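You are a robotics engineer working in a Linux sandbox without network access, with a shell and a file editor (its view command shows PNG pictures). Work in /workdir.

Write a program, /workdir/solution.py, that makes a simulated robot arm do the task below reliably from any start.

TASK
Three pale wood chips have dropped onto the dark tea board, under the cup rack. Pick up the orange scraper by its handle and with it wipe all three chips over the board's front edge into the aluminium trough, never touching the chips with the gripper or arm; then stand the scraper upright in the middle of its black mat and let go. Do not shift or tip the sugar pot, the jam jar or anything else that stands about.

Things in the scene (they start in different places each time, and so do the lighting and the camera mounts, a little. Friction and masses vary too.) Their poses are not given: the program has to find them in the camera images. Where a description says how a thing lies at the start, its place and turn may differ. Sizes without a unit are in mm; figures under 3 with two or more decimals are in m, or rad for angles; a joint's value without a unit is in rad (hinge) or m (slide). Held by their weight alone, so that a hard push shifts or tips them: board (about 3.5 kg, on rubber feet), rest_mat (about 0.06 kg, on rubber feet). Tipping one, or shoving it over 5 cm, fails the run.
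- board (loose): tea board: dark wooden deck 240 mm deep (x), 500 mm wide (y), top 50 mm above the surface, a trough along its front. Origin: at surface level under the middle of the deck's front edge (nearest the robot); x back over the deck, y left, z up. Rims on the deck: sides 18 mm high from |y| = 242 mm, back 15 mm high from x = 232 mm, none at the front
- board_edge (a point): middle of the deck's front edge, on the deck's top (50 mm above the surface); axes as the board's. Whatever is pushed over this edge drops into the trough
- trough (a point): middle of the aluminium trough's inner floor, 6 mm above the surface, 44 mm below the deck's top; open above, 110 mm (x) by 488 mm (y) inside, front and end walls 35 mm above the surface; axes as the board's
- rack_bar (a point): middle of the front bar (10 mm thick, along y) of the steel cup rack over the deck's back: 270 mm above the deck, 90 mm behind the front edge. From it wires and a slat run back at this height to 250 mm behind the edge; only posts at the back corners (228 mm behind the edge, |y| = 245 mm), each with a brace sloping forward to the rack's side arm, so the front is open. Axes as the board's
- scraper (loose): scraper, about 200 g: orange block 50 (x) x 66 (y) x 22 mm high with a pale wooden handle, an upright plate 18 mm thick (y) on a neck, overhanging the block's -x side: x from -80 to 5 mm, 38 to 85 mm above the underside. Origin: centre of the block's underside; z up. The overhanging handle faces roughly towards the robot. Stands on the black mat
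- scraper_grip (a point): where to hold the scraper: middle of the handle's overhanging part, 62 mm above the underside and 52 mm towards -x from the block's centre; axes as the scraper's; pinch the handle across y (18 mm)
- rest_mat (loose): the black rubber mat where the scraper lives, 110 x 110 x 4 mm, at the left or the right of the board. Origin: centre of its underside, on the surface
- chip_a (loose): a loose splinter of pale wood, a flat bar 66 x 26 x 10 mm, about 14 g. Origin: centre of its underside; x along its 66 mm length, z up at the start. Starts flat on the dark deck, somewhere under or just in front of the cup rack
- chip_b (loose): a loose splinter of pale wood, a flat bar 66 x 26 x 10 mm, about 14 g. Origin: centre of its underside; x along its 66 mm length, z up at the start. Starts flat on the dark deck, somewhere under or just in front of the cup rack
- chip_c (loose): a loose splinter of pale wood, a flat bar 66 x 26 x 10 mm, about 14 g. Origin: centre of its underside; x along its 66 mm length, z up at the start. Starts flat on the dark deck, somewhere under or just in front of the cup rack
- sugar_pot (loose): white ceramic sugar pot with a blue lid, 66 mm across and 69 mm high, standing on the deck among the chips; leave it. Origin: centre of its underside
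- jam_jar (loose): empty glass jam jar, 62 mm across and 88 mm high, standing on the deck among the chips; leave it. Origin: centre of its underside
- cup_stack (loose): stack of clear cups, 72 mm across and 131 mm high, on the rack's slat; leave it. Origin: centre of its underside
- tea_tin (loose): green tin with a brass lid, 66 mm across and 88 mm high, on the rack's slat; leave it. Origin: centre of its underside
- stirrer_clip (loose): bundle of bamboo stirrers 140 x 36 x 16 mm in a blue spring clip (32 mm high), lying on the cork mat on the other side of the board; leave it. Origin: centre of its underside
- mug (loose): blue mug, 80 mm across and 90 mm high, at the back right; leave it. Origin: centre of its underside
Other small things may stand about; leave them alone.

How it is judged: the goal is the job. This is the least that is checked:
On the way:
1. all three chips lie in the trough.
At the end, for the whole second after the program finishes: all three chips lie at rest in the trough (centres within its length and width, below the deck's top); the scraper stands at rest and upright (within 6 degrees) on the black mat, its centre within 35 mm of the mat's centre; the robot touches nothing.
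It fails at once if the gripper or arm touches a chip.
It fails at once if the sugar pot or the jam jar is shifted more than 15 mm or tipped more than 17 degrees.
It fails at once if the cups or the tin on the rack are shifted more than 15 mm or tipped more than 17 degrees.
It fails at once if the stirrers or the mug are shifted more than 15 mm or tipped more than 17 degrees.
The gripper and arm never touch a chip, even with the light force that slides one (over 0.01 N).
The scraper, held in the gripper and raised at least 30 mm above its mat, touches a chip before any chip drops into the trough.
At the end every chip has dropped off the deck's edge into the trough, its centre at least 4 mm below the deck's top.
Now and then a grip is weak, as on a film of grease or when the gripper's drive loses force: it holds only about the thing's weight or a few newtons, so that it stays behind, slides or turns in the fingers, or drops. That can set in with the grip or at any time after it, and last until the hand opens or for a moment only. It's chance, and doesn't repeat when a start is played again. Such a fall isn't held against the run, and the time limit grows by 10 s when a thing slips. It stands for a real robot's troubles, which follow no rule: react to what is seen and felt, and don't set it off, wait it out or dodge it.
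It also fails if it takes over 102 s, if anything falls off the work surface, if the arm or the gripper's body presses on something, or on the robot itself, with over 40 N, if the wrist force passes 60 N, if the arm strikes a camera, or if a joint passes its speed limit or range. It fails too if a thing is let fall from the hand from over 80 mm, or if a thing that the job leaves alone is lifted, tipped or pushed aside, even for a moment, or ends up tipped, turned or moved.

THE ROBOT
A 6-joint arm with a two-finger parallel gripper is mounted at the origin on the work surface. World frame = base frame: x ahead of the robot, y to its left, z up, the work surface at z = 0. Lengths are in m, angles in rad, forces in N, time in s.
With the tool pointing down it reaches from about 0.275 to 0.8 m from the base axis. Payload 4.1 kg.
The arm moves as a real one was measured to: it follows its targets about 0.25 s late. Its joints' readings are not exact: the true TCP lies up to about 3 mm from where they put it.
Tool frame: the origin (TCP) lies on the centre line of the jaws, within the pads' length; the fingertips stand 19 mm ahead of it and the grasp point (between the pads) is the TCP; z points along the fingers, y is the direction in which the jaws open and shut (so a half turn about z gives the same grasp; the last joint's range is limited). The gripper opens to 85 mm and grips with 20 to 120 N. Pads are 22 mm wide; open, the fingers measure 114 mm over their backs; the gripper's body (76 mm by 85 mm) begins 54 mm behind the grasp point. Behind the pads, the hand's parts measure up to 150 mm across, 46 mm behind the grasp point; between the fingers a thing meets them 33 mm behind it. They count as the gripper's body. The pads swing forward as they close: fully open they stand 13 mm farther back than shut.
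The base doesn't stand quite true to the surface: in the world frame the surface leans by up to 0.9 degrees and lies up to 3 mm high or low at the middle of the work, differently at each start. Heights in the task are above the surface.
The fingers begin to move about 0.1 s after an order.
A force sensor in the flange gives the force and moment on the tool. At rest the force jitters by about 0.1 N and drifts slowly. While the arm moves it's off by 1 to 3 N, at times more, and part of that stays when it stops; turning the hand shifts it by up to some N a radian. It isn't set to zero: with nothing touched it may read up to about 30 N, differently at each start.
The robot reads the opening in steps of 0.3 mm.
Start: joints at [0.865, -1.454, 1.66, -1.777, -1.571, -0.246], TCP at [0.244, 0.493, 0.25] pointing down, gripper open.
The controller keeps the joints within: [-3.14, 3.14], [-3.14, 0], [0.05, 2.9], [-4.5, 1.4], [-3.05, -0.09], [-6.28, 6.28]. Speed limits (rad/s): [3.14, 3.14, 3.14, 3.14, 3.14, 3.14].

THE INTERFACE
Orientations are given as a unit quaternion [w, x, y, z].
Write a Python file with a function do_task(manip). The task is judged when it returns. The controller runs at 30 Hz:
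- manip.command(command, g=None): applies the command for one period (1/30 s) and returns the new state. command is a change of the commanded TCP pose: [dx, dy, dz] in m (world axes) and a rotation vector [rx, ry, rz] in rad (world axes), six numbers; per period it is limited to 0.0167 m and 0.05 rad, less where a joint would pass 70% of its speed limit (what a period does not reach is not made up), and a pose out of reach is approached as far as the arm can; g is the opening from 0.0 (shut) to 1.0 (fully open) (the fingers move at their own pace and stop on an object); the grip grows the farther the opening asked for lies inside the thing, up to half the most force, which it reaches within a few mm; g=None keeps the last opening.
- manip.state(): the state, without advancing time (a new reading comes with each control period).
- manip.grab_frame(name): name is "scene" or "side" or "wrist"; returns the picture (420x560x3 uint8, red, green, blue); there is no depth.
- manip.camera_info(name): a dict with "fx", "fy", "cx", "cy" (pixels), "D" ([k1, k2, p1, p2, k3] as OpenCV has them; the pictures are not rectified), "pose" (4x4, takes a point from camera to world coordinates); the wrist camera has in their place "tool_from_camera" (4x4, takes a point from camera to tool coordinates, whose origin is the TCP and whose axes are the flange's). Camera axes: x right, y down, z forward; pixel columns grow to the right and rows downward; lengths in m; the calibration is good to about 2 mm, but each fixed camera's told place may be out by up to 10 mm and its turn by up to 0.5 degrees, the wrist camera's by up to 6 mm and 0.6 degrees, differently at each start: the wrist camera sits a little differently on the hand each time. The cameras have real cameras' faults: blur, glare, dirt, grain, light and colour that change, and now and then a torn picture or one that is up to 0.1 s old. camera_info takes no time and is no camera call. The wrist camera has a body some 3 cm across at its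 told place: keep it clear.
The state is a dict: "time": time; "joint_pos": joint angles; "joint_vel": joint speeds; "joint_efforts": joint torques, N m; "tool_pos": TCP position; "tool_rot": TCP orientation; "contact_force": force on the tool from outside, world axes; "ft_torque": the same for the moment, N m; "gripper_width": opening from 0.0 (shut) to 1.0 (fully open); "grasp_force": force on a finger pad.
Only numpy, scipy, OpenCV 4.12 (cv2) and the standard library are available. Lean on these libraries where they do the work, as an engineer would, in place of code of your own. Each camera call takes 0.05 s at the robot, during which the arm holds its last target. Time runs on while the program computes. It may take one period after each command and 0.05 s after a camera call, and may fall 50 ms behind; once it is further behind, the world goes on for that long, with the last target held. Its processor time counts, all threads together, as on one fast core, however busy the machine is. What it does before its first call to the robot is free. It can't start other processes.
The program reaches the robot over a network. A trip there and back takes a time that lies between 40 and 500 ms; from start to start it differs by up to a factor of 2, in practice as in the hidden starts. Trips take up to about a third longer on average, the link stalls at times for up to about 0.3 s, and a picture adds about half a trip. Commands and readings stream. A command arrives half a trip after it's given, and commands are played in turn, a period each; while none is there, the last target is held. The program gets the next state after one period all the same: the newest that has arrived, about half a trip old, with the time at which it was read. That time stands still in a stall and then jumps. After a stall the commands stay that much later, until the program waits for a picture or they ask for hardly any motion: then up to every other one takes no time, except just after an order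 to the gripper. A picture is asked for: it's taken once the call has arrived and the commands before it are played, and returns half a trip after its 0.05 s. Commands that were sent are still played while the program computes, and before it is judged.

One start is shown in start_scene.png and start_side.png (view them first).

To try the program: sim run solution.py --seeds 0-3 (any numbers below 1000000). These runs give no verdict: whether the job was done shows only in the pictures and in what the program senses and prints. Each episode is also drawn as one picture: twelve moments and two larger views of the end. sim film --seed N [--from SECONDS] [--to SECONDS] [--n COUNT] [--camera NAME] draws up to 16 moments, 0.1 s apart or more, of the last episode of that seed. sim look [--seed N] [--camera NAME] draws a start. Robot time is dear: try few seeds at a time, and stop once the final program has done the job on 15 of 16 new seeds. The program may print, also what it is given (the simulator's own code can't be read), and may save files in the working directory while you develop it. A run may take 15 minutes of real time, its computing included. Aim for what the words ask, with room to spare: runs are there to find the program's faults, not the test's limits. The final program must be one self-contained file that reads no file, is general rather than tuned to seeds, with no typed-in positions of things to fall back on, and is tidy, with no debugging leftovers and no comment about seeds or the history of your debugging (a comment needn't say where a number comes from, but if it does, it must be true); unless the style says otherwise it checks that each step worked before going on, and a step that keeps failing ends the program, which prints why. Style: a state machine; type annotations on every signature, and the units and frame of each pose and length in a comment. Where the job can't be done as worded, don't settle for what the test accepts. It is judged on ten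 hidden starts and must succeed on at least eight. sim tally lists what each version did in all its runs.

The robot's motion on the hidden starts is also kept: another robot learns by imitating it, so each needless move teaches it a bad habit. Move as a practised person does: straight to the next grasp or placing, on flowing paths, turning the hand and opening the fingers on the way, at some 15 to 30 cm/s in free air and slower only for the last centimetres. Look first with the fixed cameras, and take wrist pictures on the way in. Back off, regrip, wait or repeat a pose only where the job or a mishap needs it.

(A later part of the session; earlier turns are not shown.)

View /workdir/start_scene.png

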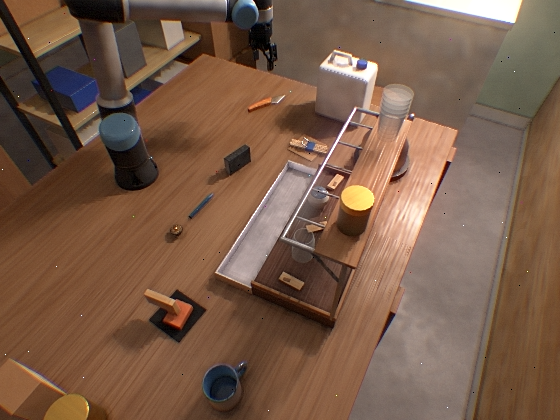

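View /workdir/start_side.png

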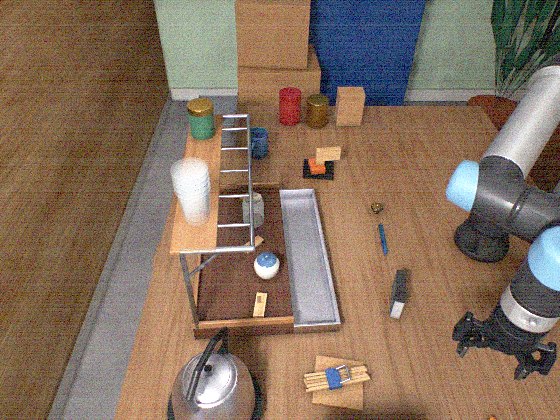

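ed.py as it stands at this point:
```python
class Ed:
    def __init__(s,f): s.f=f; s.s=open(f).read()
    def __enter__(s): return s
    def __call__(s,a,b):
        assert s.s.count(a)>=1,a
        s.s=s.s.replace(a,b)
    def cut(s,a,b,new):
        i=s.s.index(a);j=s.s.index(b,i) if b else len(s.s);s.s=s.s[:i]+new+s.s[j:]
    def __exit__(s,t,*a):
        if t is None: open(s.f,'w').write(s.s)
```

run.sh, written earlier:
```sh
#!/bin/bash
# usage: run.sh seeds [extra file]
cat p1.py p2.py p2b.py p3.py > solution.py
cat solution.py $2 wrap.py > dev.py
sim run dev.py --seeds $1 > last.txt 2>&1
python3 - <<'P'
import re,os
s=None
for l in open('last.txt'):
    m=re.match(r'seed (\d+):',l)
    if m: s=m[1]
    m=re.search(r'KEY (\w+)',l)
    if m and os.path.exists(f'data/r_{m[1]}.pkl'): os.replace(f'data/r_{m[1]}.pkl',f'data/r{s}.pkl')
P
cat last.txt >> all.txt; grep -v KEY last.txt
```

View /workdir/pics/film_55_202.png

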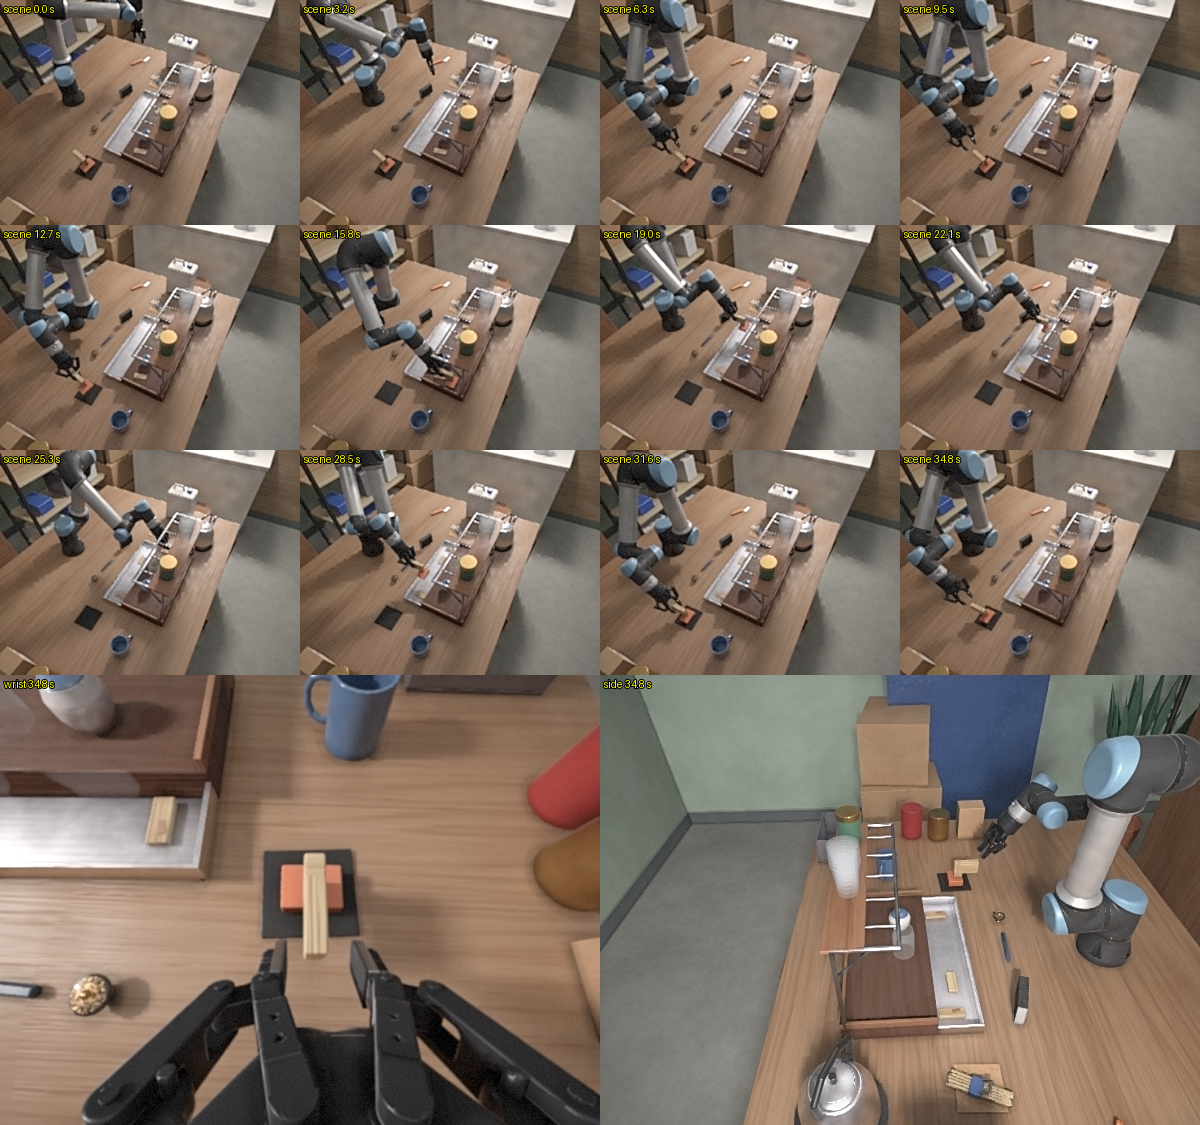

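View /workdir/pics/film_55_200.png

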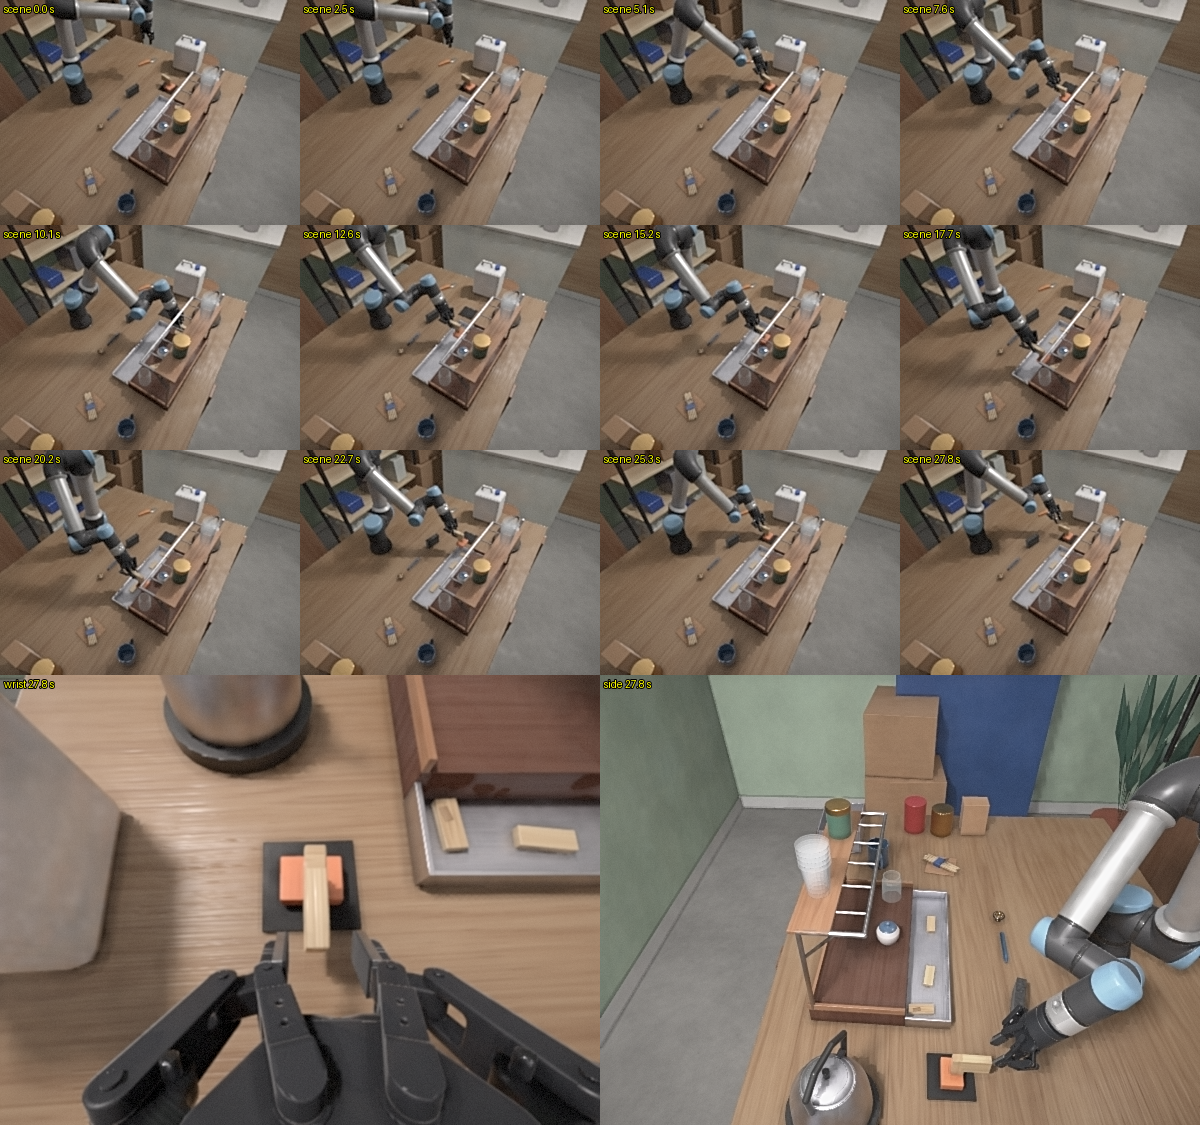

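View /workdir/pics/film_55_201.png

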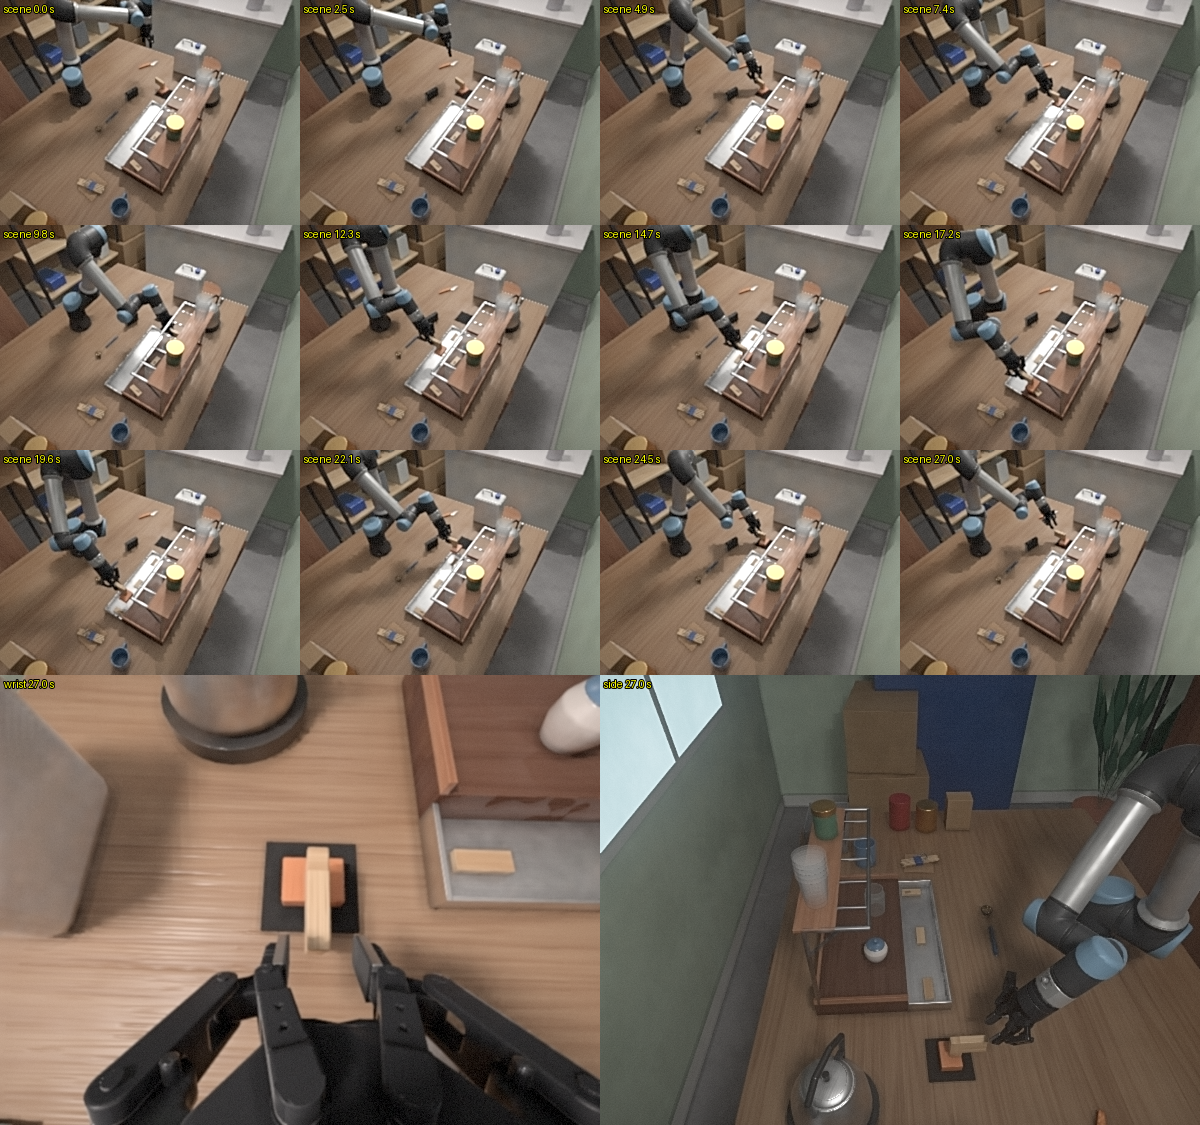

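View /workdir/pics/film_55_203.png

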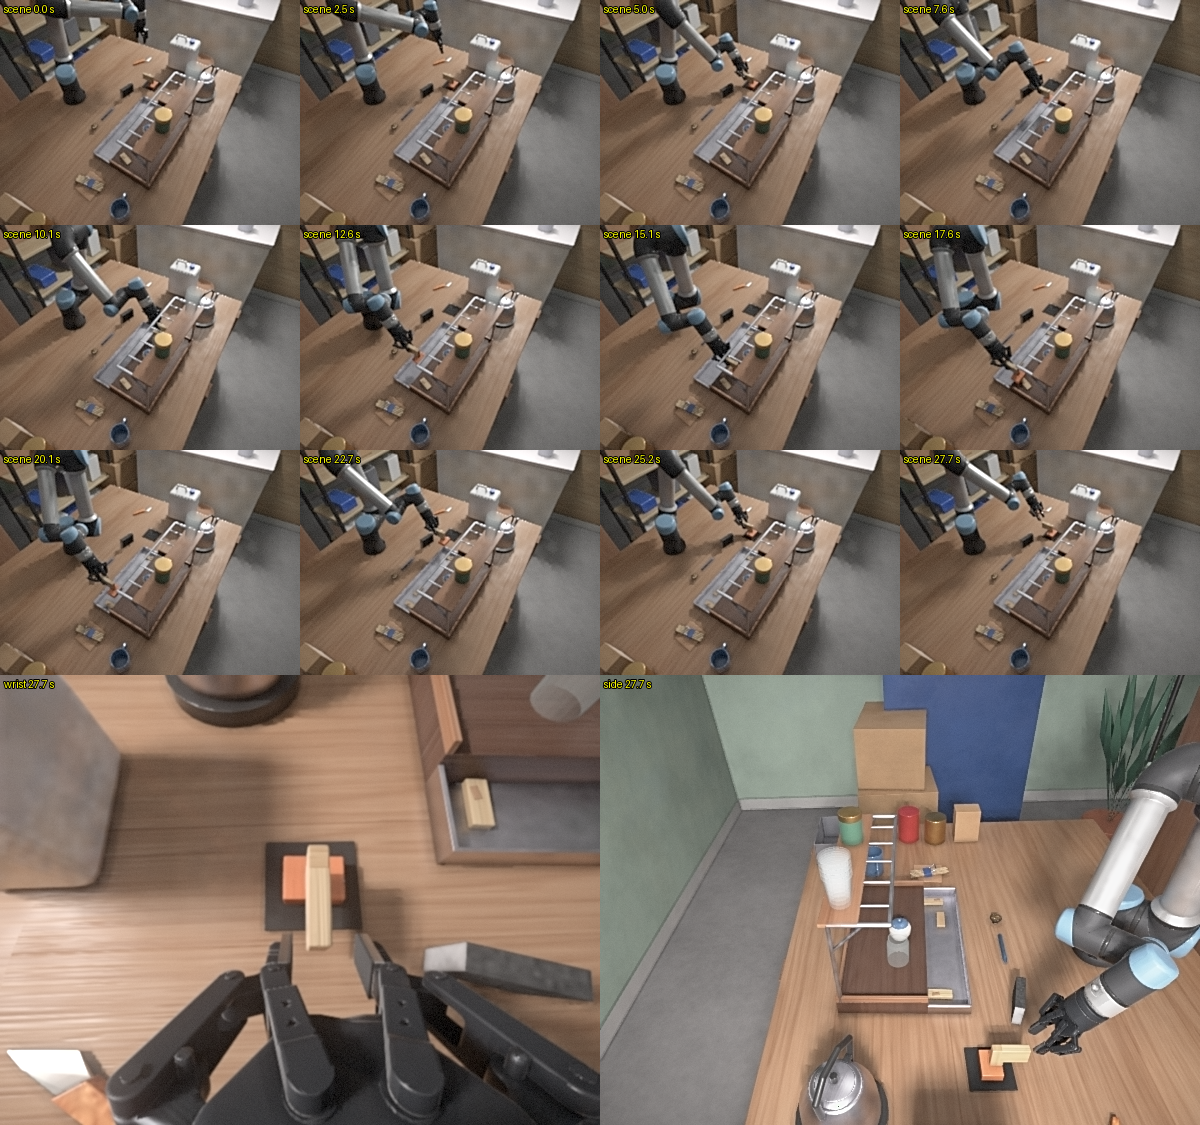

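```bash
cd /workdir && sim run solution.py --seeds 204-209 | tee -a final.txt | tr '\n' '|' | sed 's/|seed/\nseed/g; s/  */ /g'
```

```text
seed 204: ran (26.34 s, 2.48 s of it while the program computed)| peaks (forces smoothed over 0.04 s; joint_speed as a share of its limit): {'wrist_N': 6.5, 'joint_speed': 0.27}| printed:| 0.0 s SURVEY| 0.6 s REACH| 4.0 s GRASP| 5.7 s CARRY| 7.1 s INSPECT| 7.5 s WIPE| 11.2 s INSPECT| 11.8 s WIPE| 15.6 s INSPECT| 15.9 s WIPE| 19.8 s INSPECT| 20.5 s PUT_BACK| 24.4 s CHECK| Three chips are in the trough and the scraper stands on its mat.
seed 205: ran (40.46 s, 3.05 s of it while the program computed)| peaks (forces smoothed over 0.04 s; joint_speed as a share of its limit): {'wrist_N': 14.28, 'joint_speed': 0.36}| printed:| 0.0 s SURVEY| 0.8 s REACH| 4.2 s GRASP| 6.0 s CARRY| 7.6 s INSPECT| 8.1 s WIPE| 10.1 s MISHAP| Halted: fingers 17 mm apart, grip 61 N, push 15 N.| 10.4 s CARRY| 12.6 s INSPECT| 13.1 s CARRY| 14.7 s INSPECT| 15.4 s CARRY| 16.3 s INSPECT| 16.8 s WIPE| 20.6 s INSPECT| 21.4 s WIPE| 26.3 s INSPECT| 27.1 s WIPE| 30.1 s INSPECT| 30.6 s CARRY| 32.6 s INSPECT| 33.1 s PUT_BACK| 38.1 s CHECK| Three chips are in the trough and the scraper stands on its mat.
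seed 206: ran (31.4 s, 2.08 s of it while the program computed)| peaks (forces smoothed over 0.04 s; joint_speed as a share of its limit): {'wrist_N': 4.99, 'joint_speed': 0.33}| printed:| 0.0 s SURVEY| 0.8 s REACH| 6.5 s GRASP| 8.3 s CARRY| 9.8 s INSPECT| 10.3 s WIPE| 13.9 s INSPECT| 14.6 s WIPE| 19.3 s INSPECT| 19.9 s WIPE| 23.7 s INSPECT| 24.2 s PUT_BACK| 29.3 s CHECK| Three chips are in the trough and the scraper stands on its mat.
seed 207: ran (29.97 s, 2.51 s of it while the program computed)| peaks (forces smoothed over 0.04 s; joint_speed as a share of its limit): {'wrist_N': 5.09, 'joint_speed': 0.27}| printed:| 0.0 s SURVEY| 1.0 s REACH| 6.0 s GRASP| 7.8 s CARRY| 9.5 s INSPECT| 10.1 s WIPE| 13.9 s INSPECT| 14.5 s WIPE| 17.9 s INSPECT| 18.6 s WIPE| 22.4 s INSPECT| 23.1 s PUT_BACK| 27.7 s CHECK| Three chips are in the trough and the scraper stands on its mat.
seed 208: ran (31.44 s, 1.69 s of it while the program computed)| peaks (forces smoothed over 0.04 s; joint_speed as a share of its limit): {'wrist_N': 5.83, 'joint_speed': 0.37}| printed:| 0.0 s SURVEY| 0.8 s REACH| 5.8 s GRASP| 7.6 s CARRY| 9.3 s INSPECT| 9.9 s WIPE| 14.3 s INSPECT| 15.1 s WIPE| 19.0 s INSPECT| 19.6 s WIPE| 23.5 s INSPECT| 24.1 s PUT_BACK| 29.1 s CHECK| Three chips are in the trough and the scraper stands on its mat.
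seed 209: ran (29.71 s, 1.8 s of it while the program computed)| peaks (forces smoothed over 0.04 s; joint_speed as a share of its limit): {'wrist_N': 5.55, 'joint_speed': 0.33}| printed:| 0.0 s SURVEY| 0.5 s REACH| 5.6 s GRASP| 7.4 s CARRY| 9.7 s INSPECT| 10.1 s WIPE| 13.7 s INSPECT| 14.4 s WIPE| 18.1 s INSPECT| 18.7 s WIPE| 22.4 s INSPECT| 22.9 s PUT_BACK| 27.6 s CHECK| Three chips are in the trough and the scraper stands on its mat.
seed 204 drawn, picture: /workdir/pics/film_61_204.png
seed 205 drawn, picture: /workdir/pics/film_61_205.png
seed 206 drawn, picture: /workdir/pics/film_61_206.png
seed 207 drawn, picture: /workdir/pics/film_61_207.png
seed 208 drawn, picture: /workdir/pics/film_61_208.png
seed 209 drawn, picture: /workdir/pics/film_61_209.png|6 run|
```

View /workdir/pics/film_61_205.png

```bash
cd /workdir && sim film --seed 205 --from 7.6 --to 11 --n 16 --camera wrist; sim film --seed 205 --from 8.8 --to 10.6 --n 12 --camera side
```

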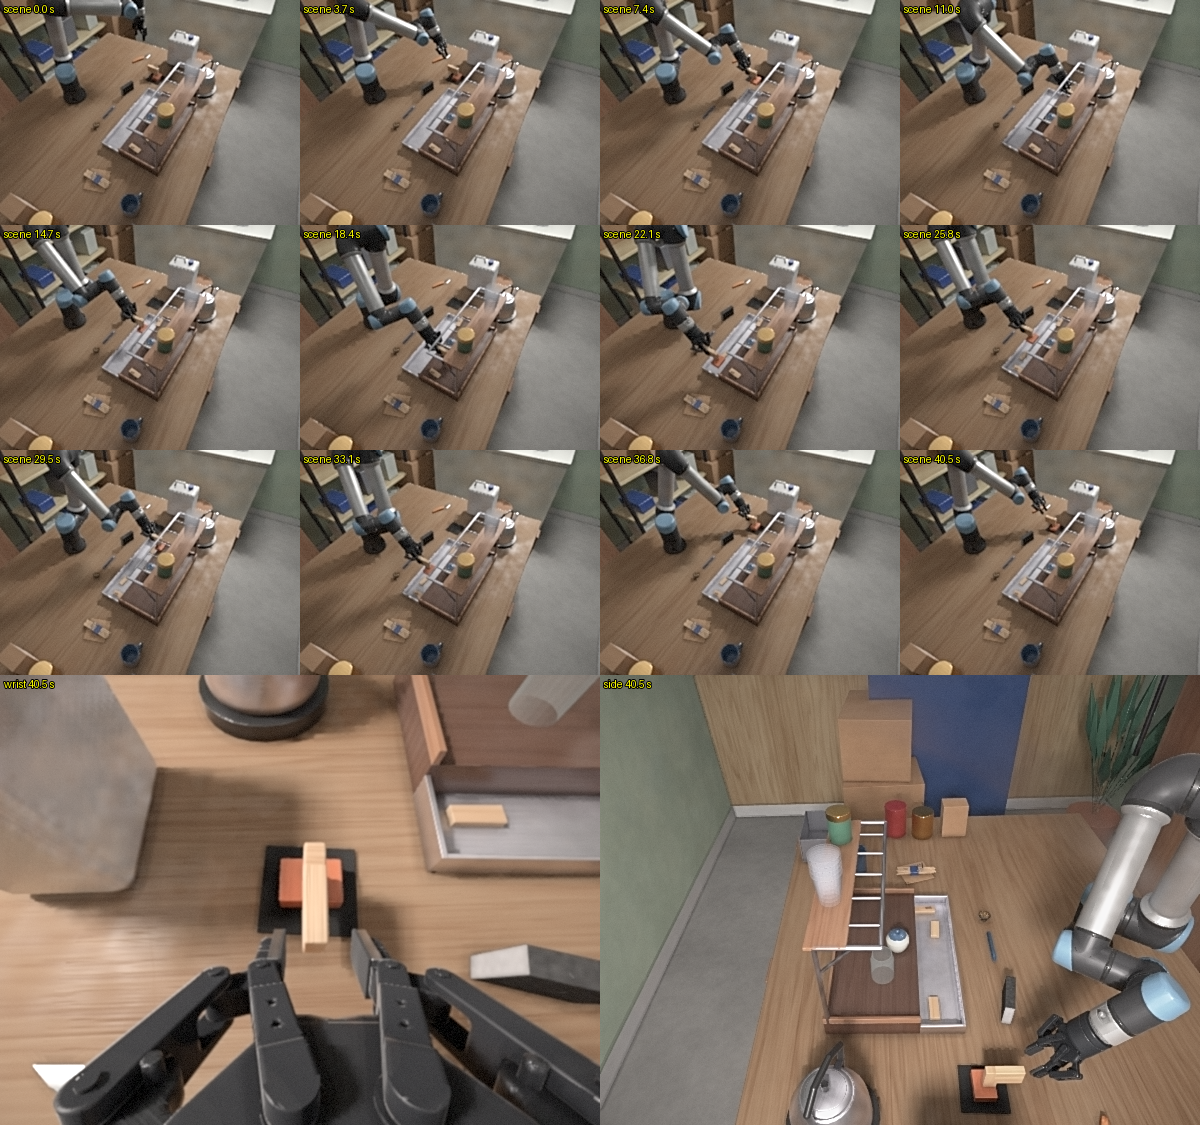

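```text
picture: /workdir/pics/part_1_205.png
picture: /workdir/pics/part_2_205.png
```

View /workdir/pics/part_1_205.png

View /workdir/pics/part_2_205.png

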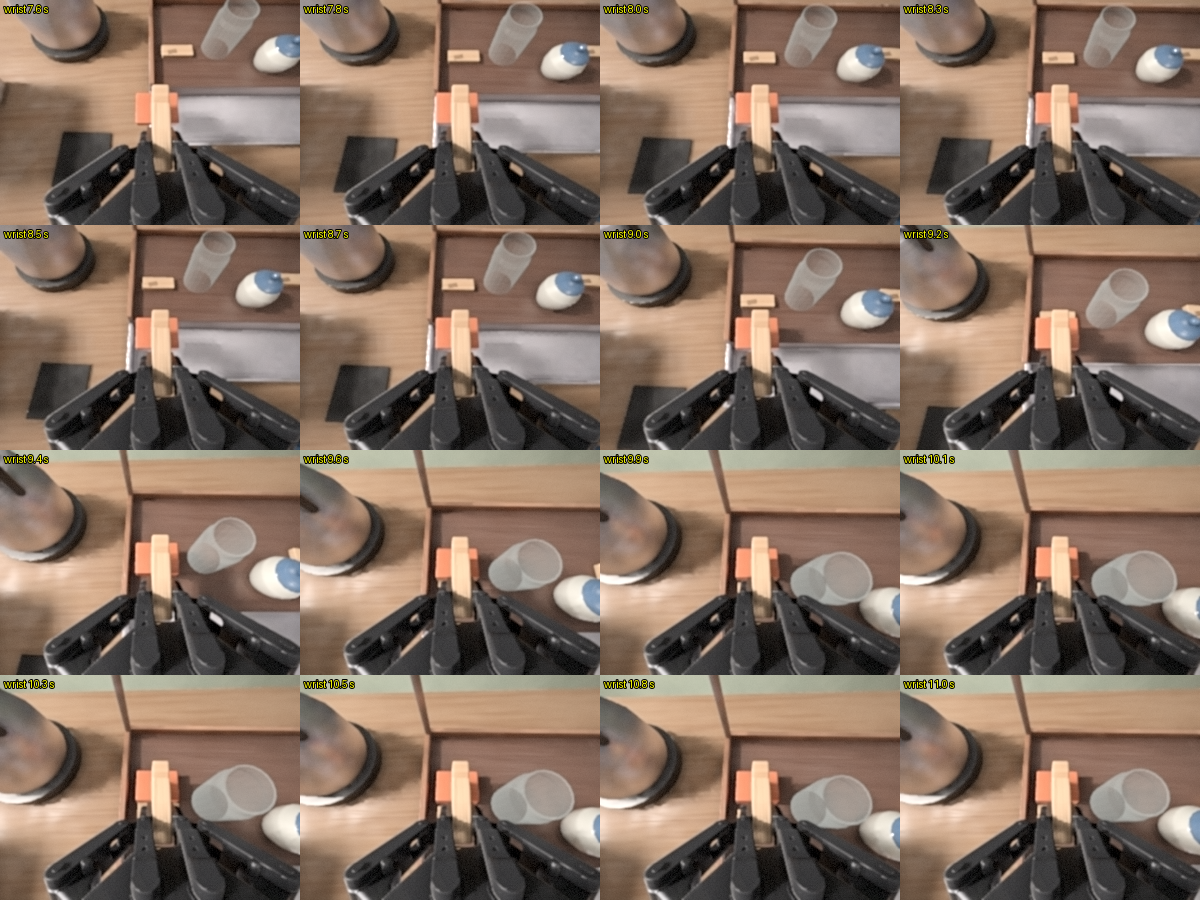

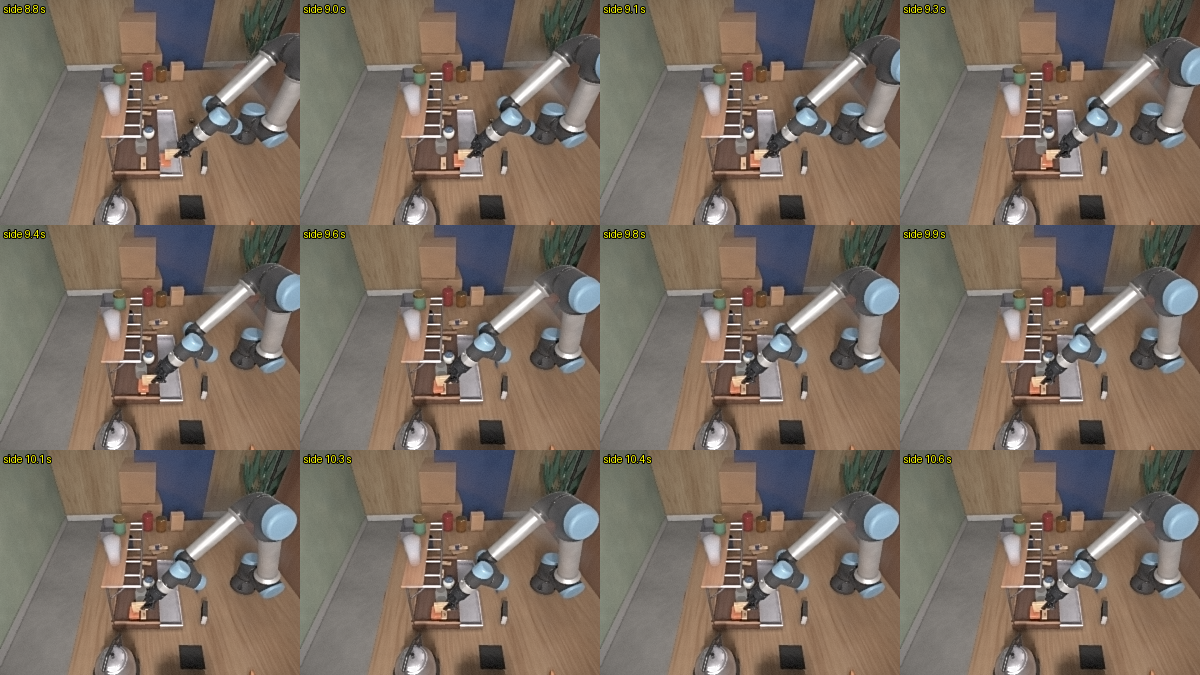

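```bash
cd /workdir && cat wrap.py; cat > dbg.py <<'E'

_wipe = Job.wipe
def wipe2(self):
    n=[0]; st=self.arm.step
    def step(t,o=None):
        st(t,o)
        b=self.scene.on_board(self.arm.measured()@inv(self.hold))
        if b[2,3]<0.008 and b[0,3]>0.0 and n[0]<14:
            n[0]+=1; print('  T',round(self.arm.state['time'],2),np.round(b[:3,3]*1000,1),np.round(self.arm.push(),1))
    print('hold',np.round(self.hold[:3,3]*1000,1),round(tilt_of(self.hold),3),'surf',np.round(self.scene.surface.correction*1000,1),'mount',np.round(self.scene.mount.correction*1000,1))
    self.arm.step=step
    r=_wipe(self)
    del self.arm.step
    return r
Job.wipe=wipe2
E
./run.sh 205 dbg.py
```

```text

import pickle, hashlib, time, traceback
np.set_printoptions(precision=4, suppress=True, linewidth=170)
FAULT = globals().get('FAULT')   # (step, visit, delay s, opening mm, duration s, hide force)
class Rec:
    def __init__(s, m): s.m = m; s.ev = []; s.t0 = None; s.g = None; s.on = False; s.n = 0
    def mask(s, st):
        if s.on and FAULT[5] and st['gripper_width'] > .14: st = dict(st, grasp_force=59.0)
        return st
    def state(s): return s.mask(s.m.state())
    def camera_info(s, n): return s.m.camera_info(n)
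    def command(s, c, g=None):
        if g is not None:
            s.g = g
            if g > .3 and s.on: s.on = False; s.t0 = None
        if s.t0 is not None:
            s.n += 1
            if s.n / 30 > FAULT[2] + FAULT[4]: s.on = False; s.t0 = None; g = s.g
            elif s.n / 30 > FAULT[2]:
                if not s.on: print('FAULT on', s.m.state()['time']); g = FAULT[3] / 85
                elif g is not None: g = None
                s.on = True
        st = s.mask(s.m.command(c, g)); s.ev.append(('c', np.array(c), g, st))
        if st['time'] > 98: raise RuntimeError('long')
        return st
    def grab_frame(s, n):
        im = s.m.grab_frame(n); s.ev.append(('f', n, im, s.m.state())); return im
_do = do_task
def do_task(m):
    r = Rec(m); s0 = m.state(); info = {n: m.camera_info(n) for n in ('scene', 'side', 'wrist')}
    k = hashlib.md5(info['scene']['pose'].tobytes()).hexdigest()[:6]
    print('KEY', k)
    if FAULT:
        orig = getattr(Job, FAULT[0]); cnt = [0]
        def hook(self):
            cnt[0] += 1
            if cnt[0] == FAULT[1]: r.t0 = 1
            return orig(self)
        setattr(Job, FAULT[0], hook)
    try: _do(r)
    except Exception: print(traceback.format_exc())
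    pickle.dump((s0, info, r.ev), open(f'data/r_{k}.pkl', 'wb'))
seed 205: ran (31.31 s, 1.68 s of it while the program computed)
  peaks (forces smoothed over 0.04 s; joint_speed as a share of its limit): {'wrist_N': 4.7, 'joint_speed': 0.34}
  printed:
      0.0 s  SURVEY
      0.8 s  REACH
      3.9 s  GRASP
      5.5 s  CARRY
      7.1 s  INSPECT
      7.7 s  WIPE
    hold [-55.4  -0.   66.9] 0.573 surf [ 0.  -0.  -1.9  1.1 -1.1  0. ] mount [ 2.7  3.3  5.5  1.1  2.6 -0.1]
      T 9.57 [134.5 193.1   7.8] [-0.7  0.8  0.2]
      T 9.61 [134.2 193.1   6.5] [-0.8  1.3 -0. ]
      T 9.65 [133.3 193.1   5.1] [-0.6  0.7 -0.5]
      T 9.68 [132.3 193.1   4.3] [ 0.   0.5 -0.7]
      T 9.72 [131.  193.1   3.6] [ 0.7  0.9 -0.6]
      T 9.75 [129.3 193.1   3. ] [ 0.8  0.3 -0.6]
      T 9.78 [127.4 193.1   2.6] [ 0.6 -0.1 -0.6]
      T 9.81 [125.8 193.1   2.3] [ 0.6 -0.6 -1.1]
      T 9.84 [123.3 193.1   2. ] [ 0.7 -0.6 -1.1]
      T 9.88 [120.5 193.1   1.8] [ 0.4  0.1 -0.5]
      T 9.89 [118.9 193.1   1.7] [ 0.   0.  -0.6]
      T 9.95 [112.9 193.1   1.5] [ 0.6 -0.2 -0.9]
      T 9.97 [111.  193.1   1.5] [ 1.2 -0.1 -0.6]
      T 10.0 [107.  193.2   1.4] [ 1.1 -0.2 -0.2]
     11.2 s  INSPECT
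     11.8 s  CARRY
     13.4 s  INSPECT
     14.0 s  CARRY
     14.9 s  INSPECT
     15.5 s  WIPE
    hold [-55.3   0.   66.3] 0.578 surf [ 0.  -0.  -2.1  2.3 -2.5 -0. ] mount [ 3.   3.1  5.4  0.5  0.9 -7.9]
      T 17.59 [151.4 -99.    7.9] [ 0.3 -0.6 -0.3]
      T 17.64 [150.8 -99.    6. ] [ 0.7 -0.8 -0.5]
      T 17.68 [150.1 -99.    5. ] [ 0.9 -0.7 -0.8]
      T 17.7 [149.3 -99.    4.4] [ 1.  -0.4 -0.4]
      T 17.74 [147.5 -99.    3.5] [ 1.2 -0.3 -0.3]
      T 17.77 [146.3 -99.    3.1] [ 1.3 -0.2 -0.3]
      T 17.8 [144.4 -99.    2.6] [ 1.4  0.2 -0.3]
      T 17.83 [142.1 -99.    2.3] [ 1.3 -0.2  0.4]
      T 17.86 [140.3 -99.    2.1] [ 1.3 -1.   0.5]
      T 17.9 [136.7 -99.    1.8] [ 1.2 -0.9 -0.1]
      T 17.93 [133.4 -99.1   1.7] [ 1.1 -0.4  0.1]
      T 17.98 [128.9 -99.1   1.6] [ 1.2 -0.3 -0. ]
      T 18.01 [125.  -99.1   1.5] [ 1.  -0.3  0.1]
      T 18.03 [121.9 -99.1   1.5] [0.8 0.3 0.2]
     19.2 s  INSPECT
     19.8 s  WIPE
    hold [-55.3   0.   66.3] 0.584 surf [ 0.  -0.  -1.9  1.9 -2.6 -0. ] mount [ 3.1  3.   5.4  0.2  0.3 -9.2]
      T 21.97 [ 143.9 -193.4    7.4] [ 1.2 -0.1  0.7]
      T 21.99 [ 143.5 -193.3    6.4] [1.2 0.  0.7]
      T 22.02 [ 142.9 -193.3    5.3] [ 1.3 -0.2  0.2]
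      T 22.06 [ 141.9 -193.3    4.5] [ 1.3 -0.1  0. ]
      T 22.08 [ 140.9 -193.3    3.9] [ 0.8 -0.3 -0.1]
      T 22.11 [ 139.8 -193.3    3.4] [ 0.3 -0.7  0.1]
      T 22.15 [ 137.5 -193.3    2.8] [ 0.5 -0.7  0.4]
      T 22.2 [ 134.2 -193.3    2.3] [ 0.3 -0.4  0.4]
      T 22.22 [ 133.  -193.4    2.1] [ 0.4 -0.2  0.5]
      T 22.25 [ 130.2 -193.4    1.9] [ 0.4 -0.5  0.5]
      T 22.29 [ 126.2 -193.4    1.7] [ 0.6 -0.6  0.3]
      T 22.32 [ 123.6 -193.5    1.6] [0.6 0.1 0.4]
      T 22.37 [ 117.8 -193.5    1.5] [-0.2  1.1  0.4]
      T 22.39 [ 114.7 -193.6    1.5] [-0.4  0.6  0.1]
     23.5 s  INSPECT
     24.3 s  PUT_BACK
     29.1 s  CHECK
    Three chips are in the trough and the scraper stands on its mat.
seed 205 drawn, picture: /workdir/pics/film_62_205.png
1 run
```

```bash
cd /workdir && sim film --seed 205 --from 7.2 --to 10.6 --n 16 --camera wrist && python3 - <<'E'
import cv2,numpy as np,glob
def t(f,ks,x0,x1,y0,y1,s):
    a=cv2.imread(f); return np.hstack([cv2.resize(a[(k//4)*225+y0:(k//4)*225+y1,(k%4)*300+x0:(k%4)*300+x1],None,fx=s,fy=s,interpolation=cv2.INTER_CUBIC) for k in ks])
f=sorted(glob.glob('pics/part_*_205.png'))[-1]
r=[t('pics/part_1_205.png',[10,11,12,13,15],120,200,70,160,3),t(f,[10,11,12,13,14],120,200,70,160,3),t('pics/part_2_205.png',[6,7,8,9,11],120,168,135,185,5)]
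cv2.imwrite('z.png',np.vstack(r))
E
```

View /workdir/z.png

```text
picture: /workdir/pics/part_3_205.png
```

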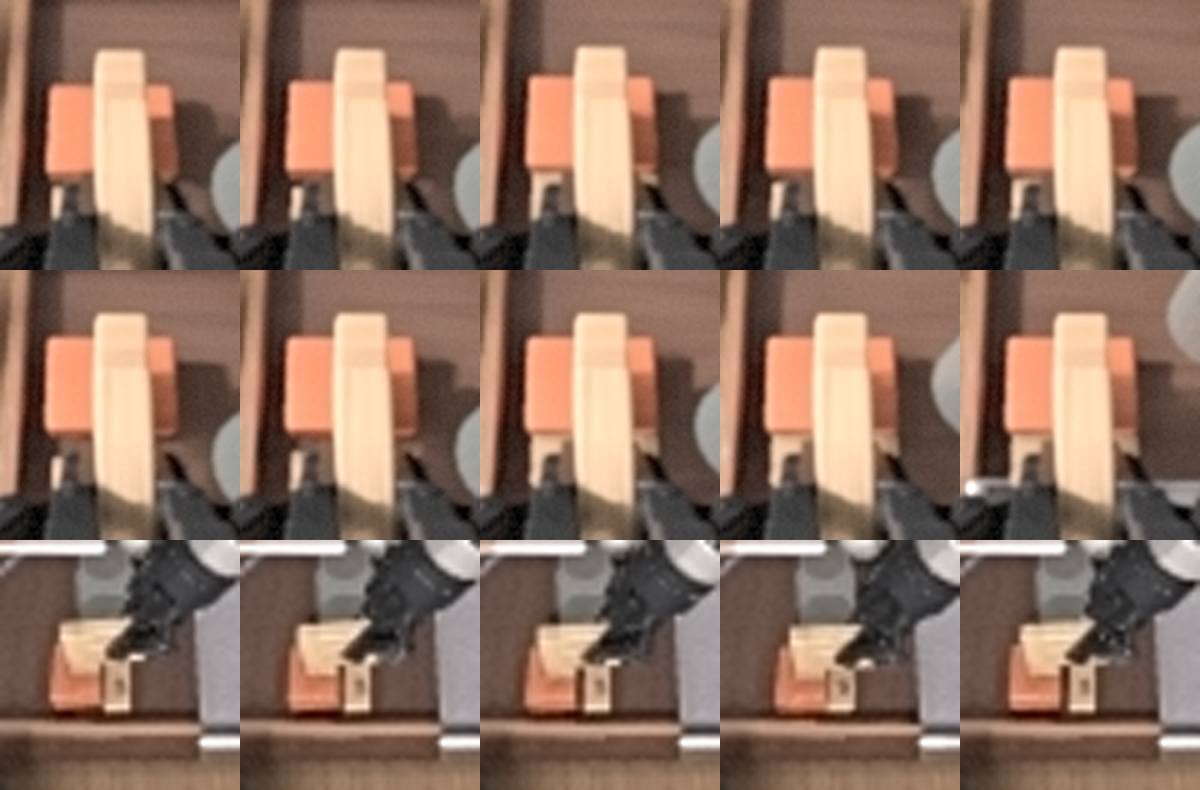

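```bash
cd /workdir && ls . data; cat replay.py 2>/dev/null | head -60
```

```text
.:
all.txt
data
dbg.py
dev.py
ed.py
f.py
fault.sh
final.txt
fl.py
frames.py
last.txt
m.png
m2.png
m3.png
m4.png
o.txt
old
pick.py
pics
plot.py
probe.py
replay.py
run.sh
solution.py
start_scene.png
start_side.png
summ.py
t1.py
t2.py
t3.py
t4.py
t5.py
t6.py
t7.py
touch.py
wrap.py
z.png

data:
a0.pkl
a1.pkl
a10.pkl
a11.pkl
a2.pkl
a3.pkl
a4.pkl
a5.pkl
a6.pkl
a7.pkl
a8.pkl
a9.pkl
p0.pkl
r1.pkl
r10.pkl
r100.pkl
r101.pkl
r1014.pkl
r1015.pkl
r1016.pkl
r102.pkl
r1023.pkl
r103.pkl
r104.pkl
r105.pkl
r106.pkl
r107.pkl
r11.pkl
r12.pkl
r13.pkl
r14.pkl
r15.pkl
r16.pkl
r17.pkl
r18.pkl
r19.pkl
r2.pkl
r20.pkl
r2015.pkl
r2017.pkl
r2018.pkl
r2019.pkl
r205.pkl
r21.pkl
r22.pkl
r23.pkl
r24.pkl
r25.pkl
r3.pkl
r4.pkl
r5.pkl
r6.pkl
r7.pkl
r8.pkl
r9.pkl
exec(open('solution.py').read())
from dbg import *
def load(s):
    s0,info,ev=pickle.load(open(f'data/r{s}.pkl','rb'))
    class M:
        def state(_): return M.st
        def camera_info(_,n): return info[n]
        def grab_frame(_,n): return M.im
    M.st=s0;job=Job(M());T=job.arm.target.copy();fr=[];touch=[]
    for k,e in enumerate(ev):
        if e[0]=='c':
            T=T.copy();T[:3,3]+=e[1][:3];T[:3,:3]=pose(rotvec=e[1][3:])[:3,:3]@T[:3,:3]
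            if 1e-4*.9<np.linalg.norm(e[1][:3])<1.6e-4 and e[1][2]<-.9e-4 and k+1<len(ev) and ev[k+1][0]=='c' and ev[k+1][1][2]>=-1e-9 and abs(ev[k-3][1][2]-e[1][2])<1e-7: touch.append((len(fr),e[3]))
        else: fr.append((e,T))
    def look(k):
        e,T=fr[k];M.st=e[3];M.im=e[2];job.arm.target=T;return job.look(e[1])
    return job,look,fr,dict(touch)
```

```bash
cd /workdir && mv dbg.py wipelog.py && echo "import pickle,time,sys" > dbg.py && cat > t8.py <<'E'
exec(open('replay.py').read())
np.set_printoptions(precision=0,suppress=True,linewidth=200)
import glob
for s in [205,*range(100,108),*range(10,26),*range(1,10)]:
    try: job,look,fr,_=load(s)
    except Exception as e: print(s,e); continue
    sc=job.scene
    if [f[0][1] for f in fr[:3]]!=['scene','side','wrist']: print(s,'order',[f[0][1] for f in fr[:3]]); continue
    a,b=look(0),look(1); sc.calibrate_wrist(look(2)); sc.find_board([a,b]); sc.find_mat([a,b]); sc.first_look_at_deck(b)
    t=time.process_time(); f=sc.find_chips(a); t=time.process_time()-t
    print(s,'side',[(int(c.local[0,3]*1000),int(c.local[1,3]*1000),round(sc.evidence[c]/.4,2)) for c in sorted(sc.chips,key=lambda c:c.local[1,3])],' scene',[(int(g[0,3]*1000),int(g[1,3]*1000),round(l,2)) for l,g in sorted(f,key=lambda i:i[1][1,3])],round(t,2))
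E
python3 t8.py
```

```text
205 side [(83, 187, 0.33)]  scene [(69, -196, 0.7)] 0.11
100 side [(98, -198, 0.23), (82, 88, 0.6), (77, 195, 0.6)]  scene [(97, -199, 0.51)] 0.12
101 side [(90, -99, 0.6), (93, 195, 0.6)]  scene [] 0.11
102 side [(79, -106, 0.46), (75, -1, 0.4), (65, 187, 0.43)]  scene [] 0.11
103 side [(55, 0, 0.6), (75, 98, 0.6), (84, 191, 0.6)]  scene [(53, 4, 0.67), (73, 101, 0.65), (82, 196, 0.56)] 0.13
104 side [(66, -191, 0.32), (77, -104, 0.32)]  scene [(63, -194, 0.54)] 0.12
105 side [(63, -96, 0.43), (83, 189, 0.31)]  scene [] 0.12
106 side [(66, -199, 0.55), (60, -4, 0.47), (66, 199, 0.56)]  scene [(66, -197, 0.68), (56, -11, 0.34), (65, 206, 0.55)] 0.13
107 side [(78, -8, 0.58), (54, 92, 0.6), (71, 188, 0.6)]  scene [] 0.15
10 side [(92, -199, 0.6), (68, -103, 0.6), (81, 91, 0.6)]  scene [(92, -200, 0.64), (63, 160, 0.51)] 0.14
11 side [(62, -197, 0.31), (59, -2, 0.6), (94, 95, 0.6)]  scene [(63, -194, 0.7)] 0.13
12 side [(100, -193, 0.59), (96, -99, 0.6), (64, 3, 0.51)]  scene [(95, -188, 0.6)] 0.1
13 side [(99, -104, 0.53), (59, -5, 0.6), (79, 98, 0.6)]  scene [] 0.14
14 side [(95, -197, 0.26), (55, -106, 0.34), (61, 199, 0.28)]  scene [(94, -192, 0.53), (59, 204, 0.61)] 0.13
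15 side [(95, -197, 0.2), (107, -96, 0.28), (64, 186, 0.6)]  scene [(93, -197, 0.49)] 0.13
16 side [(68, -197, 0.52), (72, -97, 0.35), (90, 89, 0.44)]  scene [(66, -196, 0.4)] 0.15
17 side [(91, -104, 0.53), (93, -6, 0.56), (65, 95, 0.54)]  scene [] 0.13
18 side [(81, -193, 0.46), (80, -3, 0.44), (59, 188, 0.28)]  scene [(81, -190, 0.62), (51, 47, 0.23)] 0.12
19 side [(58, -194, 0.6), (79, -100, 0.6), (91, 94, 0.6)]  scene [(55, -191, 0.61)] 0.15
20 side [(81, -199, 0.48), (58, -8, 0.6), (82, 98, 0.56)]  scene [(79, -194, 0.56), (57, -5, 0.33)] 0.13
21 side [(82, -197, 0.6), (74, -93, 0.48), (76, 97, 0.6)]  scene [(84, -197, 0.34), (79, -94, 0.22)] 0.13
22 side [(72, -93, 0.54), (79, -3, 0.23), (57, 186, 0.6)]  scene [] 0.17
23 side [(86, 3, 0.57), (90, 95, 0.6), (74, 196, 0.57)]  scene [(68, 67, 0.35)] 0.14
24 side [(74, 2, 0.6), (94, 89, 0.6)]  scene [(72, -192, 0.72), (76, 6, 0.43)] 0.13
25 side [(73, -6, 0.6), (89, 88, 0.6)]  scene [(63, -193, 0.71), (40, 137, 0.34)] 0.15
1 side [(68, -196, 0.54), (86, -96, 0.58)]  scene [(68, -197, 0.84)] 0.1
2 side [(94, -100, 0.6), (57, -7, 0.58), (80, 198, 0.6)]  scene [(49, -1, 0.54)] 0.12
3 side [(95, -203, 0.6), (80, -101, 0.6), (87, 195, 0.6)]  scene [(95, -197, 0.69)] 0.11
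4 side [(98, -192, 0.6), (77, -98, 0.6), (64, 0, 0.57)]  scene [(97, -193, 0.66)] 0.13
5 side [(56, 1, 0.55), (74, 91, 0.34)]  scene [(65, -190, 0.73), (51, -6, 0.53)] 0.15
6 side [(59, -205, 0.6), (77, -106, 0.35), (66, 201, 0.6)]  scene [(57, -201, 0.58)] 0.12
7 side [(61, -197, 0.57), (76, -101, 0.34), (62, 98, 0.39)]  scene [(61, -195, 0.57), (65, 103, 0.55)] 0.13
8 side [(59, -200, 0.36), (67, 89, 0.48)]  scene [(59, -197, 0.63)] 0.15
9 side [(98, 189, 0.6)]  scene [(89, -187, 0.66), (59, -6, 0.6)] 0.14
```

```bash
cd /workdir && python3 - <<'E'
from ed import Ed
with Ed('solution.py') as r:
    r('''    def note_chips(self, side: View, least: float) -> None:
        """Add the chips in a picture of the side camera whose likeness is above `least`, as weak evidence."""
        for likeness, guess in self.find_chips(side):
            if likeness > least:
''','''    def note_chips(self, view: View, least: float) -> None:
        """Add, as weak evidence, the new chips in a fixed camera's picture whose likeness is above `least`."""
        for likeness, guess in self.find_chips(view):
            if likeness > least and all(np.linalg.norm((guess - chip.local)[:2, 3]) > 0.045 for chip in self.chips):
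''')
    r('''    def first_look_at_deck(self, side: View) -> None:
        """Find what the side camera can see of the pot, the chips and the jar."""
''','''    def first_look_at_deck(self, side: View, above: View) -> None:
        """Find the pot, the chips and the jar from the side; for hidden chips, look through the rack from above."""
''')
    r('''        self.refine([side], parts, (2.5,), only=parts)
''','''        self.refine([side], parts, (2.5,), only=parts)
        if len(self.chips) < 3:
            self.note_chips(above, least=0.45)
''')
    r("scene.first_look_at_deck(self.side_view)","scene.first_look_at_deck(self.side_view, fixed[0])")
    r('''    def knocked(self) -> bool:''','''    def gripping(self) -> bool:
        return self.holding() and not self.weak()

    def knocked(self) -> bool:''')
    r("return self.weak() or not self.holding() or self.knocked()","return not self.gripping() or self.knocked()")
    r("        elif self.holding() and not self.weak():    # firmly","        elif self.gripping():    # firmly")
    r('''        if arm.move([*stroke, (self.next_stop(y), 0.22)], blend=0.28, halt=self.troubled):
            return Step.INSPECT
        if arm.push()[2] > KNOCK / 2:    # the deck is higher than it looked
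            self.skim = min(self.skim + 0.0015, 0.0045)
        return Step.MISHAP
''','''        stroke.append((self.next_stop(y), 0.22))
        if arm.move(stroke, blend=0.28, halt=self.troubled) or self.ride_on(stroke[-3:]):
            return Step.INSPECT
        if self.scraper_now()[0, 3] > 0:    # cut short, so the chip may still lie there
            scene.evidence[scene.add_chip(chip.local)] = scene.evidence[chip]
        return Step.MISHAP

    def ride_on(self, rest: Sequence[tuple[Array, float]]) -> bool:
        """If a stroke has halted only because the deck is higher than it looked, finish it a little higher."""
        arm = self.arm
        x, _, z = self.scene.on_board(arm.measured() @ inv(self.hold))[:3, 3]    # m, the scraper in the board frame
        if not (self.gripping() and arm.push()[2] > KNOCK / 2 and x > 0.02 and z < 0.008):
            return False
        waypoints = [(raised(world_from_tool, 0.003), speed) for world_from_tool, speed in [(arm.target, 0.05), *rest]]
        return arm.move(waypoints, blend=0.2, halt=lambda: not self.gripping() or np.hypot(*arm.push()[:2]) > KNOCK)
''')
E
awk 'length>120{print FILENAME": "FNR}' solution.py; python3 -m pyflakes solution.py
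cat > low.py <<'E'

SKIM = -0.005
E
./run.sh 205 low.py
```

```text
seed 205: ran (29.81 s, 1.55 s of it while the program computed)
  peaks (forces smoothed over 0.04 s; joint_speed as a share of its limit): {'wrist_N': 19.02, 'joint_speed': 0.3}
  printed:
      0.0 s  SURVEY
      0.8 s  REACH
      3.8 s  GRASP
      5.6 s  CARRY
      7.2 s  INSPECT
      7.7 s  WIPE
     12.8 s  INSPECT
     13.4 s  WIPE
     17.4 s  INSPECT
     18.1 s  WIPE
     22.2 s  INSPECT
     22.9 s  PUT_BACK
     27.6 s  CHECK
    Three chips are in the trough and the scraper stands on its mat.
seed 205 drawn, picture: /workdir/pics/film_63_205.png
1 run
```

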